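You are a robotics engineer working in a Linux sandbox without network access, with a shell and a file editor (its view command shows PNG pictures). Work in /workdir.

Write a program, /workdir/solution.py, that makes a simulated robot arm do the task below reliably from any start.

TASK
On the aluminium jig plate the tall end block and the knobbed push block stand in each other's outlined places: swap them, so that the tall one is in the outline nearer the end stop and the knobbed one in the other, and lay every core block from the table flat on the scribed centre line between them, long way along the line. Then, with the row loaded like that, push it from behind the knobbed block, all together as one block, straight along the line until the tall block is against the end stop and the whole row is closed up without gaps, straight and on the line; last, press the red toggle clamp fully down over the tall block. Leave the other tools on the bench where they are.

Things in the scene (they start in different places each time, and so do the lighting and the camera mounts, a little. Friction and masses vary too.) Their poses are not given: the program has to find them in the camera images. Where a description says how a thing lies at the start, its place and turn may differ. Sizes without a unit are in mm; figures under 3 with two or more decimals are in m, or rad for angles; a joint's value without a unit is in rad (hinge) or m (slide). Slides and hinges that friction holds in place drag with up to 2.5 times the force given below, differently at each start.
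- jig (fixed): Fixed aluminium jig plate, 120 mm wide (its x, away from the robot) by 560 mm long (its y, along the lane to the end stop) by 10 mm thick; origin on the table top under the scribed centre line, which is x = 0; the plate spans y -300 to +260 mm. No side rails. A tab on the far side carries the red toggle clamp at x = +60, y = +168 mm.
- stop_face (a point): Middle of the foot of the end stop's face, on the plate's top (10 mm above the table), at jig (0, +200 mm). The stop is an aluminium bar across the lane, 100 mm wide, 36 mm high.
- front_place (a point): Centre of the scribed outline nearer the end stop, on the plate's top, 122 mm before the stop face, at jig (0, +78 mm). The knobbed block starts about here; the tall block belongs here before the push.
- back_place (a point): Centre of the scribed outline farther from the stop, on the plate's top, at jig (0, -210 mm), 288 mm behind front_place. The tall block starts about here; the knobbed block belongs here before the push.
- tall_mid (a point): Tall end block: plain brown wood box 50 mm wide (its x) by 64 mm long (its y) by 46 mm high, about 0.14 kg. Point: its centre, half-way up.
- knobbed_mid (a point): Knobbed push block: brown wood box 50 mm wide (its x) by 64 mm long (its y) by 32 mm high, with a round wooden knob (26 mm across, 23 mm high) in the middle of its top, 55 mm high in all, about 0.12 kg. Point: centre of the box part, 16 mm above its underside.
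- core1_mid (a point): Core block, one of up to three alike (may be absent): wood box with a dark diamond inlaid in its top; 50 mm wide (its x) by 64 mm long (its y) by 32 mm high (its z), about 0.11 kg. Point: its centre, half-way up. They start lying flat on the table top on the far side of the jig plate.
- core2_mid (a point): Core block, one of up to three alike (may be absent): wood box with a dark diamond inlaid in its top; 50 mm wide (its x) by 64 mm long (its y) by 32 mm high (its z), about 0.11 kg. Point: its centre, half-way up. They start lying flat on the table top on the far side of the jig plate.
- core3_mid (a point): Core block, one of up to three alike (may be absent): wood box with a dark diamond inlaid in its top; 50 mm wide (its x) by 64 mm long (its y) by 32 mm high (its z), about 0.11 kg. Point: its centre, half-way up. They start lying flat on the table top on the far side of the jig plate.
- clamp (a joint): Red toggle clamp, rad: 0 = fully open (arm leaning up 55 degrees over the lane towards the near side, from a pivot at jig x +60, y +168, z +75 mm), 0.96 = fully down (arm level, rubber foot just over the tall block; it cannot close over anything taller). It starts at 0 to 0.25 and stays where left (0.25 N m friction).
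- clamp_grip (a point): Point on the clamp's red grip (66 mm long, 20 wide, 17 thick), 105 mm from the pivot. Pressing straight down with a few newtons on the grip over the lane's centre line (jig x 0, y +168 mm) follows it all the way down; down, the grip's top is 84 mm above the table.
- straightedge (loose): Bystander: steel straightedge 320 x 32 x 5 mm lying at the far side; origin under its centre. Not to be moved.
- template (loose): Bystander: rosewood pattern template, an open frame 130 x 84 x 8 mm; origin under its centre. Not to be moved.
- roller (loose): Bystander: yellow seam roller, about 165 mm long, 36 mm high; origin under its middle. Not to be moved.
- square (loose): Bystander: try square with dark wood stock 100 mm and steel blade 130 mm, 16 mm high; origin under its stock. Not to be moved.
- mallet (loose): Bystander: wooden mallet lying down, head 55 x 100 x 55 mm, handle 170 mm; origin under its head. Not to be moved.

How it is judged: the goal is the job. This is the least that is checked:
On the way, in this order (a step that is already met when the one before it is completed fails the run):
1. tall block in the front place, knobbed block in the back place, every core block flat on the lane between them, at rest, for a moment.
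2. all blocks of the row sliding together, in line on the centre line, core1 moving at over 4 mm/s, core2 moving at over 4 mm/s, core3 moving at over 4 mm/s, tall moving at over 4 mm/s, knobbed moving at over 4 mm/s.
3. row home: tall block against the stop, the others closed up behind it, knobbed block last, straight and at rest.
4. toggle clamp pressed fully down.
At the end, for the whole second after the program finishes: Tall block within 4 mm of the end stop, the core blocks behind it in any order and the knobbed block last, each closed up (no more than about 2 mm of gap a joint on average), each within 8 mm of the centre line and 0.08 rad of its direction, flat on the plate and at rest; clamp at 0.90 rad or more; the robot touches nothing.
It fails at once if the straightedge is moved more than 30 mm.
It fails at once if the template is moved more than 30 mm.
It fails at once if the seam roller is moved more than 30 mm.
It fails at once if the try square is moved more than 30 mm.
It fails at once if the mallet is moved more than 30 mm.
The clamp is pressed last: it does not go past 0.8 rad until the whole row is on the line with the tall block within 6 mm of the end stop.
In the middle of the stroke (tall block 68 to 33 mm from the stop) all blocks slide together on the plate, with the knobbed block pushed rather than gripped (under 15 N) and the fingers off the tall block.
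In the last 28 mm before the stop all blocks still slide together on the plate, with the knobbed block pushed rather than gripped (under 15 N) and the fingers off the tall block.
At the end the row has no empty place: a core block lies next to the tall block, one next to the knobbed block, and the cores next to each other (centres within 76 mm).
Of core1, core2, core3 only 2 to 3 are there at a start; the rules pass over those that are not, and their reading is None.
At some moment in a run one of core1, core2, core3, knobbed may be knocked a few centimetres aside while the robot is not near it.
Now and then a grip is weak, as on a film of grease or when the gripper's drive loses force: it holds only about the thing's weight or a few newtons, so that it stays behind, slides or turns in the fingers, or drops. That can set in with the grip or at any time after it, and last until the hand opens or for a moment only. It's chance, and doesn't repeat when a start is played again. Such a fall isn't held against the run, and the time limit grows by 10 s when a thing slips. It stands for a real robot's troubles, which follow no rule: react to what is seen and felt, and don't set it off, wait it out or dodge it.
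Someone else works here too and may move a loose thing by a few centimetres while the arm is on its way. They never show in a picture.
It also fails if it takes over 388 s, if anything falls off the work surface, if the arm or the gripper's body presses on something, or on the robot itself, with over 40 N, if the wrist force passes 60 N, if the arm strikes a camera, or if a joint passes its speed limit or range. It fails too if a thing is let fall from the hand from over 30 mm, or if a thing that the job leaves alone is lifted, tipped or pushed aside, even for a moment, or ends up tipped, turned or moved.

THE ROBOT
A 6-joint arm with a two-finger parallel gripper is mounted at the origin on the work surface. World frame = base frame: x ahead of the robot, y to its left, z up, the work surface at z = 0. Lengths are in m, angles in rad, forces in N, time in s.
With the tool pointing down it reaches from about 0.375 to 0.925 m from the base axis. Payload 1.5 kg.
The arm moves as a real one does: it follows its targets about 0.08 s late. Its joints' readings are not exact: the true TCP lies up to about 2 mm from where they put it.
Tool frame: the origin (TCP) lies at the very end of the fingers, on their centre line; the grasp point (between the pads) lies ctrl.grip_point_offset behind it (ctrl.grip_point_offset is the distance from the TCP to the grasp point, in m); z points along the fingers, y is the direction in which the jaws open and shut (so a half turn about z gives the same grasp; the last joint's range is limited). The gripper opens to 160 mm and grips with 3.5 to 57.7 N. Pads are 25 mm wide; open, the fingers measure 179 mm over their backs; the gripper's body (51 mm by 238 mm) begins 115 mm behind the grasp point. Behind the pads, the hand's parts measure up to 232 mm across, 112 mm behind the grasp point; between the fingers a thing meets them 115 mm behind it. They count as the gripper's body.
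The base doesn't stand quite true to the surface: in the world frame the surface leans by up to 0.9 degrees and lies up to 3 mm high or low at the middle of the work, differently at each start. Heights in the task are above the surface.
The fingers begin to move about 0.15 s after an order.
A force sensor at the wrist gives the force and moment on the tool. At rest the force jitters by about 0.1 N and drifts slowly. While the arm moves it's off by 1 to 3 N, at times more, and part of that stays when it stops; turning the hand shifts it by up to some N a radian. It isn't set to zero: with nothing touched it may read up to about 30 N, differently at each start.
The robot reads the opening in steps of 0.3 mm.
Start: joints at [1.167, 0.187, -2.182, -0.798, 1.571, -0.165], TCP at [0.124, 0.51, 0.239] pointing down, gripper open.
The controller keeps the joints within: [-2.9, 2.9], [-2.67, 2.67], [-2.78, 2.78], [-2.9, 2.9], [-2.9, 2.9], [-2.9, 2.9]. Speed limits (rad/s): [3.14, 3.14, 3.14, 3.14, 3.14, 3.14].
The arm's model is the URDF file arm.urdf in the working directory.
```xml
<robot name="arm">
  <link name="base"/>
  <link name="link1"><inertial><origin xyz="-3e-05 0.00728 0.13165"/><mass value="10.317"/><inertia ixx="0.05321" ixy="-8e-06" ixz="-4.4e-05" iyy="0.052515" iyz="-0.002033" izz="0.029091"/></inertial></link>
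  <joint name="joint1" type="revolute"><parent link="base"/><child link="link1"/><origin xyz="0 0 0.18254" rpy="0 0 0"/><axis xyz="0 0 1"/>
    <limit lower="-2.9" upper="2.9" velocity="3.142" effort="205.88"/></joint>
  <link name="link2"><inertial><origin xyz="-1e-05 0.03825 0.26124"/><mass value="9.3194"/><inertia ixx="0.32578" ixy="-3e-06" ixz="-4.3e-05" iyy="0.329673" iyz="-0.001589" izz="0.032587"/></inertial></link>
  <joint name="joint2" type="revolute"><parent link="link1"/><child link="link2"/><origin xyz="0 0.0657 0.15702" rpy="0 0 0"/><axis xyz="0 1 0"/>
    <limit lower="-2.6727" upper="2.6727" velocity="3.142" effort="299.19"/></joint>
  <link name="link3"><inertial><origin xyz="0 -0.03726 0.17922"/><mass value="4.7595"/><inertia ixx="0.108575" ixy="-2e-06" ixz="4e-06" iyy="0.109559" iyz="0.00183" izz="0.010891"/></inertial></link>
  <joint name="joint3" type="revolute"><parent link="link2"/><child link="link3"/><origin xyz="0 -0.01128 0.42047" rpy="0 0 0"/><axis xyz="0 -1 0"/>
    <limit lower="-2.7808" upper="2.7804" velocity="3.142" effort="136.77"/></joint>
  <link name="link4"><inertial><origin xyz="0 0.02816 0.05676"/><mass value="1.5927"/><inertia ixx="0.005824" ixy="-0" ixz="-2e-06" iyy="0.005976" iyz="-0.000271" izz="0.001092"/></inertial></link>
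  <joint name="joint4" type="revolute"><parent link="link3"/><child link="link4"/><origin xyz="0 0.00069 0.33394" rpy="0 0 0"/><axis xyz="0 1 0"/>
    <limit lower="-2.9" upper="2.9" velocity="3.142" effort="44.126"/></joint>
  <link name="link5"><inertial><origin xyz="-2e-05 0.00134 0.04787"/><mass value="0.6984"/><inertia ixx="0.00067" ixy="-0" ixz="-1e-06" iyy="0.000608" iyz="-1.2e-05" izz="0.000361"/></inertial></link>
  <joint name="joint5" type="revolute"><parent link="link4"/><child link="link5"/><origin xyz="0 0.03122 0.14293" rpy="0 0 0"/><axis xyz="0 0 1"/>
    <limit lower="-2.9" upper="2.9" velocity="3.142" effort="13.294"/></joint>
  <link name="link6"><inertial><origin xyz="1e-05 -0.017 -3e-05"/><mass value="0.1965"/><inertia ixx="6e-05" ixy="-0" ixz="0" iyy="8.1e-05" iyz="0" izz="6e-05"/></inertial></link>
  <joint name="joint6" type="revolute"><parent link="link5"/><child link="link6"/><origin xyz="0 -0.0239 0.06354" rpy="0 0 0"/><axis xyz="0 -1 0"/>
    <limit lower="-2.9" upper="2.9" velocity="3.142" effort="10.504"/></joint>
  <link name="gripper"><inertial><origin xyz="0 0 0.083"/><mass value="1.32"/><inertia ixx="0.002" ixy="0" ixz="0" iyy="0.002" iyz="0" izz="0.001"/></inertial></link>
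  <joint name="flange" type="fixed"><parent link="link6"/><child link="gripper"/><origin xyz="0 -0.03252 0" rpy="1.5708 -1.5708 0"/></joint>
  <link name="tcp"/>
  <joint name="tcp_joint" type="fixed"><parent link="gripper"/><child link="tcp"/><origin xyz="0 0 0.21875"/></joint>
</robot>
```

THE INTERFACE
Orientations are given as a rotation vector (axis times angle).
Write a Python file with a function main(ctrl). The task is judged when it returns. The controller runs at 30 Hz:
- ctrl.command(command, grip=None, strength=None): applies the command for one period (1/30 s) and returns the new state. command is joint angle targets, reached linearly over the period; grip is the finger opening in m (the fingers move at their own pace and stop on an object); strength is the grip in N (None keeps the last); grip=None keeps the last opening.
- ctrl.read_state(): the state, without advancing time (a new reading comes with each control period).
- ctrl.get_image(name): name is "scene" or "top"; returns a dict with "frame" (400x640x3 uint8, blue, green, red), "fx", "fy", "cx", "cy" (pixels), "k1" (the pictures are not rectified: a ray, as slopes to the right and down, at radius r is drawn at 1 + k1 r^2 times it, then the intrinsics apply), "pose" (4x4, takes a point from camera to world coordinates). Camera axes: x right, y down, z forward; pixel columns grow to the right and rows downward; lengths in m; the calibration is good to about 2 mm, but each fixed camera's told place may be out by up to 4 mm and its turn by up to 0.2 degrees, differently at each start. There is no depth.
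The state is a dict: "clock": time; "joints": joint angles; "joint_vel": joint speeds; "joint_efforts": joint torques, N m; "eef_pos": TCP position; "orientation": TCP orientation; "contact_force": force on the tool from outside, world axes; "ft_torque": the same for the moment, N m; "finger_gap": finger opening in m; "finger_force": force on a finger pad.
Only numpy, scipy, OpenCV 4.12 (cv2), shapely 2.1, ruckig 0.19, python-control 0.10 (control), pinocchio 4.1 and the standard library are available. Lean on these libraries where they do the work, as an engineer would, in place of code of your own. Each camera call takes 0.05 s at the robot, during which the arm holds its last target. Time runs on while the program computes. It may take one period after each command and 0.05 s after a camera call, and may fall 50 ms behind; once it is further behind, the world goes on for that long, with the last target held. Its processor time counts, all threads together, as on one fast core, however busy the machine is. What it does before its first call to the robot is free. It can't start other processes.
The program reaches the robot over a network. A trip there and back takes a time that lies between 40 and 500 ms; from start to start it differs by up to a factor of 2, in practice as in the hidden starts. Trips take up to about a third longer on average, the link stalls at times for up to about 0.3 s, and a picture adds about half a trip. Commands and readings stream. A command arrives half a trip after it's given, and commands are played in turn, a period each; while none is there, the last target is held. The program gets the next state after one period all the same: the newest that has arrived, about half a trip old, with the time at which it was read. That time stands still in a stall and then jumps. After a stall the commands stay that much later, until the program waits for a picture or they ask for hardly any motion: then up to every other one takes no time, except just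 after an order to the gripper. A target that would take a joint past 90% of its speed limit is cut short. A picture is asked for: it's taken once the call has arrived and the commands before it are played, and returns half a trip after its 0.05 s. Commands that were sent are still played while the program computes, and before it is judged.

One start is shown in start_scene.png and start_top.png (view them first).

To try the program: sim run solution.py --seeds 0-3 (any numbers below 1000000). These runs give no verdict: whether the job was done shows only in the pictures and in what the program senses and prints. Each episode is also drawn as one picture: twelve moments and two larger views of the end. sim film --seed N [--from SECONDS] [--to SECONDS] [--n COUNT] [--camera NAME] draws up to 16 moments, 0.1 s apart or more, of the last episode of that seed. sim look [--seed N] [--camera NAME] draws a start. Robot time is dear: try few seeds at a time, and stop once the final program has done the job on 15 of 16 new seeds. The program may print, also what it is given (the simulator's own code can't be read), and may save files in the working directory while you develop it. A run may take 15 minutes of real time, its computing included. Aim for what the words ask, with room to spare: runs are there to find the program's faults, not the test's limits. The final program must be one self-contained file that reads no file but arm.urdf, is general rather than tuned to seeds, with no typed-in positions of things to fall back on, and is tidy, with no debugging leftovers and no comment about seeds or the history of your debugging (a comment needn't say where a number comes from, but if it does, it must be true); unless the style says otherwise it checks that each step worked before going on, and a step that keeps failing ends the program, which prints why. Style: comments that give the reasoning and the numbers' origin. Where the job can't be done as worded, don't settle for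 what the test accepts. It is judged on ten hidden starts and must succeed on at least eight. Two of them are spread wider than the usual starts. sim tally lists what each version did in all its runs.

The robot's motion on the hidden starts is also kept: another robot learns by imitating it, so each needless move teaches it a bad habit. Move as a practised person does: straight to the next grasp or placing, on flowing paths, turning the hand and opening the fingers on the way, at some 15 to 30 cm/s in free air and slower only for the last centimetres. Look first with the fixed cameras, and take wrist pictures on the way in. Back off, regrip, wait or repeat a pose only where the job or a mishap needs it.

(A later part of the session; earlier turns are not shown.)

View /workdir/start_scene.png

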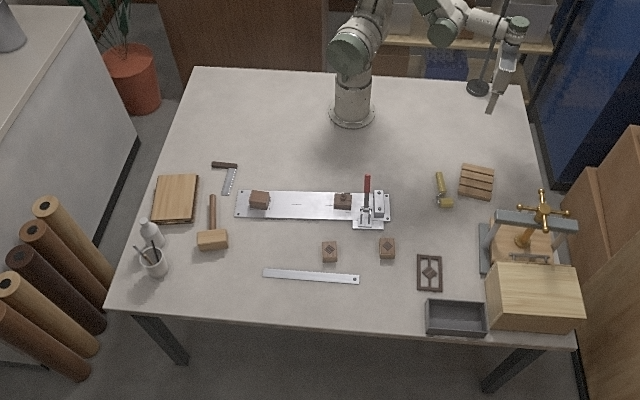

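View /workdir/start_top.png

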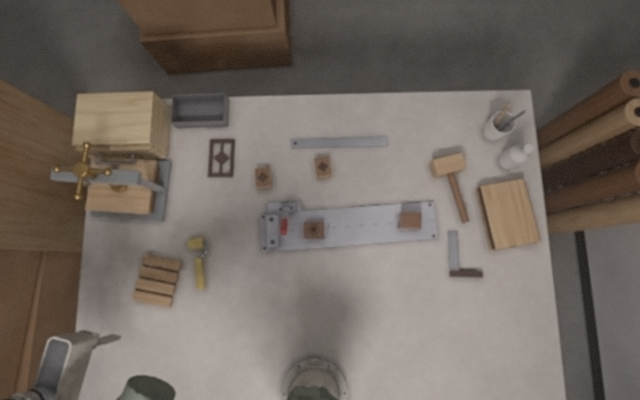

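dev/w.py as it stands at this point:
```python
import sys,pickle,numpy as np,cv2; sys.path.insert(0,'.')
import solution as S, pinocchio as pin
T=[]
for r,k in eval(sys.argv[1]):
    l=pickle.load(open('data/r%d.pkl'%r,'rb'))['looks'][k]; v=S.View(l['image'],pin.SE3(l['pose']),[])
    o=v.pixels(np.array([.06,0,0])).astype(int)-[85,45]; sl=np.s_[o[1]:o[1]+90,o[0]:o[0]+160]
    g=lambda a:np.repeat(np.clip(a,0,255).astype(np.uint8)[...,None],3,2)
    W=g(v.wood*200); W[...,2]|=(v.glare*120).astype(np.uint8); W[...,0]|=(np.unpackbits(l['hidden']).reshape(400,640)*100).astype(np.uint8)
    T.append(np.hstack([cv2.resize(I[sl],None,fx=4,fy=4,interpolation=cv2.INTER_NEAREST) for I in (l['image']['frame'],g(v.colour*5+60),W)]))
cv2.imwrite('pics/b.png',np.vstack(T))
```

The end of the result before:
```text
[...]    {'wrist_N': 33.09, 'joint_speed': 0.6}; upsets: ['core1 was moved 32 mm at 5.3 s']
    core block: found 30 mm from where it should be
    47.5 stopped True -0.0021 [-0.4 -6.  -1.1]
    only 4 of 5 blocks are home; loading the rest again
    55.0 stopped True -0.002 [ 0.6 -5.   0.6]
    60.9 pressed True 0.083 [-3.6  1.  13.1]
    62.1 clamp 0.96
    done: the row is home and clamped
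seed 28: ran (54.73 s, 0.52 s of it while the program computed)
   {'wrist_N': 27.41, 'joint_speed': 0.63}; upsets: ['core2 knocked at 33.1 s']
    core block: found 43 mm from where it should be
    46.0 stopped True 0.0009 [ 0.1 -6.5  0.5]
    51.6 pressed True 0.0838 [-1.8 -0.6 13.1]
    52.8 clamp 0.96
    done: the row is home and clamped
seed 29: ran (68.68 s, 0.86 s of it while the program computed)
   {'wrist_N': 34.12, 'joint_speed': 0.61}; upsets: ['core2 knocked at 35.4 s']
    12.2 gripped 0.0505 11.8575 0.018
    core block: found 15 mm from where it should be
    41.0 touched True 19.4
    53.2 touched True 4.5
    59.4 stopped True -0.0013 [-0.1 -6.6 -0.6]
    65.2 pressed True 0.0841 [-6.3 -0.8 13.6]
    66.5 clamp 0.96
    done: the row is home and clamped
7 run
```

```bash
cd /workdir; sed 's/np.float64//g' run.log > r.txt; sed -n '/^seed 24/,/^seed 25/p' r.txt | cut -c1-200 | sed -n '13,30p'; for s in 25 27; do sed -n "/^seed $s/,/done/p" r.txt | grep -B4 -A6 "only 4" | cut -c1-220; done; sed -n '/^seed 29/,/done/p' r.txt | cut -c1-200 | sed -n '18,36p'; python - <<'E'
import pickle,numpy as np, matplotlib; matplotlib.use('Agg'); import matplotlib.pyplot as plt
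f,a=plt.subplots(3,4,figsize=(20,10))
for c,(r,t0,t1) in enumerate([(24,23,32),(6,34,38),(29,38,42),(26,44,51)]):
    st=[s for s in pickle.load(open('data/r%d.pkl'%r,'rb'))['steps'] if t0<s[5]<t1]; g=lambda i:np.array([s[i] for s in st])
    a[0,c].plot(g(5),g(0)[:,2]*1000,g(5),g(1)[:,2]*1000); a[1,c].plot(g(5),g(2)-g(2)[0]); a[2,c].plot(g(5),g(3)*1000-40,g(5),g(4)); a[2,c].set_ylim(0,50)
plt.tight_layout();plt.savefig('pics/c.png',dpi=80)
E
python dev/pl.py 24
```

View /workdir/pics/c.png

View /workdir/pics/b.png

```text
    18.7 touched True -0.7
       relocate 1 [('c[  218.9   199.  -1326.4]?', (0.04), (0.53), (0.58)), ('c[213.5 195.6 272. ]?', (0.26), (0.2), (0.59))]
    core block: found 34 mm from where it should be
    21.5 look 4 t[ 0.3 75.9 -2. ]? k[   0. -210.    0.]? c[  218.5   198.5 -1327.6] c[ 180.4  -45.8 1240.9]  Kz -0.7 +- 1.0 0.04/1.0 0.07/1.0
    22.8 gripped 0.0498 11.995 0.018
    24.4 look 5 t[ 0.4 76.  -2.9] k[  -0.6 -210.9    6.7] c[  218.4   198.5 -1327.7]  0.04/1.0 0.09/1.0 0.04/1.0 Kx 1.3 +- 1.3 Ky 0.8 +- 1.2
    26.0 touched True -0.2
    28.4 look 6 t[ 0.3 75.9 -5.6] k[  -0.5 -210.9   11.2] c[  218.5   198.5 -1319.3] c[ -0.3 -19.9   7.6]  Kz -0.2 +- 1.1 0.03/1.0 0.08/1.0 0.10/0.9 0.05/1.0 Kx -1.1 +- 1.2 Ky -1.3 +- 2.2
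    29.7 gripped 0.0498 11.9957 0.018
    core block: bumped into something
    core block: bumped into something
    core block: bumped into something
       relocate 1 [('c[   0.3  -62.6 -114. ]?', (0.04), (0.55), (0.54)), ('c[   7.2  -62.9 1214.6]?', (0.24), (0.45), (0.54))]
    core block: found 43 mm from where it should be
    33.1 look 7 t[ 0.4 76.  -4.6] k[  -0.5 -211.1   10.3] c[  -0.7  -63.8 -112.9]  0.04/1.0 0.09/1.0 1.04/1.0
    35.6 touched True -3.0
    37.7 look 8 t[ 0.4 76.  -5.3] k[  -0.6 -211.2   12.5] c[108.6  72.6   5.4] c[  -1.3  -63.7 -114.6]  Kz -3.0 +- 0.9 0.04/1.0 0.09/1.0 0.04/1.0 0.04/0.9 Kx 1.9 +- 1.1 Ky -1.9 +- 1.9
    39.0 gripped 0.0498 11.9911 0.018
    46.3 sliding [-0.1 -1.2  1.6]
    47.6 stopped True 0.0005 [-0.  -6.1 -0.7]
       relocate 1 [('k[  0.8 -97.4 -26.1]?', (0.05), (0.15), (0.6)), ('k[   8.9 -100.7 1416.2]?', (0.27), (0.07), (0.6)), ('k[  1.7 -97.1 -29.2]?', (0.05), (0.12), (0.6)), ('k[  10.2  -99.1 1550. ]?', (0.29), (0.05), (0.
    50.5 look 9 t[  2.1 168.    0. ]? k[  1.1 -98.  -26.4] c[ 1.2 40.2  3.3] c[  2.1 104.1  -1.1] c[  0.9 -24.2   2.4]  0.05/1.0 0.05/1.0 0.05/1.0 0.05/1.0
    only 4 of 5 blocks are home; loading the rest again
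    53.0 look 10 t[  0.6 168.1 -13.7] k[  0.7 -98.  -14.4] c[ 1.1 40.3  6. ] c[  2.  104.1  -1. ] c[  0.9 -24.4   4.2]  0.12/0.4 0.06/1.0 0.04/1.0 0.05/1.0 0.05/1.0
    54.5 sliding [ 0.7 -0.3 -0.6]
    56.0 stopped True 0.0005 [ 0.2 -4.6 -1.6]
    58.8 look 11 t[  0.6 168.    0. ]? k[ -0.5 -88.3   0.1] c[ 1.  40.3  3.3] c[  2.  104.2   0.1] c[  0.9 -24.3   0.9]  0.05/1.0 0.05/1.0 0.04/1.0 0.05/1.0
    60.4 pressing [ 2.4 -0.2  2.2]
    61.4 pressed True 0.0857 [-5.8 -1.4 12.6]
    46.8 sliding [-0.5 -1.1 -0.3]
    47.5 stopped True -0.0021 [-0.4 -6.  -1.1]
       relocate 1 [('k[  4.1 -97.1   0.3]?', (0.04), (0.28), (0.59)), ('k[  14.7  -99.2 1491.1]?', (0.25), (0.04), (0.59)), ('k[  4.8 -96.7  -4.9]?', (0.04), (0.27), (0.59)), ('k[  15.3  -98.8 1511.2]?', (0.26), (0.04), 
    50.4 look 9 t[  1.3 168.    0. ]? k[  2.9 -98.    5.5] c[  2.9 103.9  -1.3] c[  1.1 -24.1   1. ] c[ 2.8 39.8  4.3]  0.03/1.0 0.04/1.0 0.05/1.0 0.04/1.0
    only 4 of 5 blocks are home; loading the rest again
    52.8 look 10 t[  2.1 167.7  -9.9] k[  2.6 -98.    7.3] c[  2.9 104.   -5. ] c[  1.  -24.2   1.6] c[ 2.7 39.7  7.2]  0.07/0.4 0.04/1.0 0.04/1.0 0.04/1.0 0.04/1.0
    54.3 sliding [ 0.3 -0.2  1.7]
    55.0 stopped True -0.002 [ 0.6 -5.   0.6]
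    57.7 look 11 t[  2.1 168.    0. ]? k[  2.5 -87.8   0.8] c[  3.  103.8  -0.3] c[  1.  -24.1   0.7] c[ 2.6 39.7  4.5]  0.04/1.0 0.04/1.0 0.04/1.0 0.04/1.0
    59.3 pressing [3.  0.8 3.2]
    60.9 pressed True 0.083 [-3.6  1.  13.1]
    30.3 gripped 0.0498 11.9899 0.018
    32.0 look 6 t[ 2.  79.1 -2.2] k[   1.1 -214.8   14.3] c[ 124.2  321.5 1521.1] c[  0.4 -70.1  30.2]  0.04/1.0 0.07/1.0 0.02/1.0 0.05/0.7 Kx -0.8 +- 1.3 Ky 4.5 +- 1.2 Kx -1.0 +- 1.1 Ky -3.6 +- 2.7
    33.6 touched True 0.1
       relocate 1 [('c[ 2.6 -8.4 24.9]?', (0.04), (0.62), (0.55)), ('c[   8.1   -9.1 1499.5]?', (0.26), (0.52), (0.55)), ('c[ 2.7 -8.5 23.1]?', (0.04), (0.62), (0.55)), ('c[   7.1  -10.6 1381.2]?', (0
    core block: found 15 mm from where it should be
    36.5 look 7 t[ 1.7 78.8 -7. ] k[   1.3 -214.8   13.4] c[ 0.2 -8.7 30.1] c[ 124.2  321.4 1524. ] c[  0.3 -77.7 -25.8]  Kz 0.1 +- 0.9 0.05/1.0 0.07/1.0 0.05/1.0 0.06/1.0 0.13/1.0
    38.7 look 8 t[ 1.7 78.8 -7.9] k[   1.3 -214.8   14.1] c[ 0.  -7.9 20.8] c[ 124.2  321.5 1523.6] c[  0.4 -78.  -10. ]  0.04/1.0 0.07/1.0 0.04/0.9 0.02/1.0 0.04/1.0
    40.2 gripped 0.0501 11.9884 0.018
    41.0 touched True 19.4
    43.1 look 9 t[ 1.8 78.9 -8.4] k[   1.3 -214.8   13. ] c[-1.8  6.2  2.8] c[ 124.2  321.5 1523.3] c[  0.4 -77.9  -8.1]  Kz 19.4 +- 0.8 0.04/1.0 0.07/1.0 0.04/1.0 0.02/1.0 0.05/0.9 Kx -3.0 +- 1.1 Ky 
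    44.5 gripped 0.0498 11.9949 0.018
    45.7 touched True 0.0
    48.7 look 10 t[  1.4  78.7 -10.4] k[   1.3 -214.8   13.4] c[-1.7  6.   6.2] c[ 124.2  321.4 1523.8] c[ -0.5 -66.    4.9]  Kz 0.0 +- 0.8 0.05/1.0 0.07/1.0 0.04/1.0 0.07/1.0 0.03/1.0 Kx -0.3 +- 1.1 
    50.0 gripped 0.0498 11.9872 0.01
    53.2 touched True 4.5
    55.2 look 11 t[  1.5  78.8 -11.2] k[   1.4 -214.9   16.3] c[-1.7  6.1  8.8] c[   2.8 -138.9    1.5] c[ -0.5 -65.9   8.2]  Kz 4.5 +- 1.3 0.04/1.0 0.07/1.0 0.04/1.0 0.05/1.0 0.05/1.0 Kx 1.2 +- 1.1 K
    58.4 sliding [-0.2 -2.   1.8]
    59.4 stopped True -0.0013 [-0.1 -6.6 -0.6]
    62.4 look 12 t[  1.5 168.    0. ]? k[  0.  -88.   -0.1] c[ -1.3 103.9 -12. ] c[  2.6 -24.1   1.2] c[-0.7 39.9  3.4]  0.05/1.0 0.09/0.9 0.05/1.0 0.05/1.0
```

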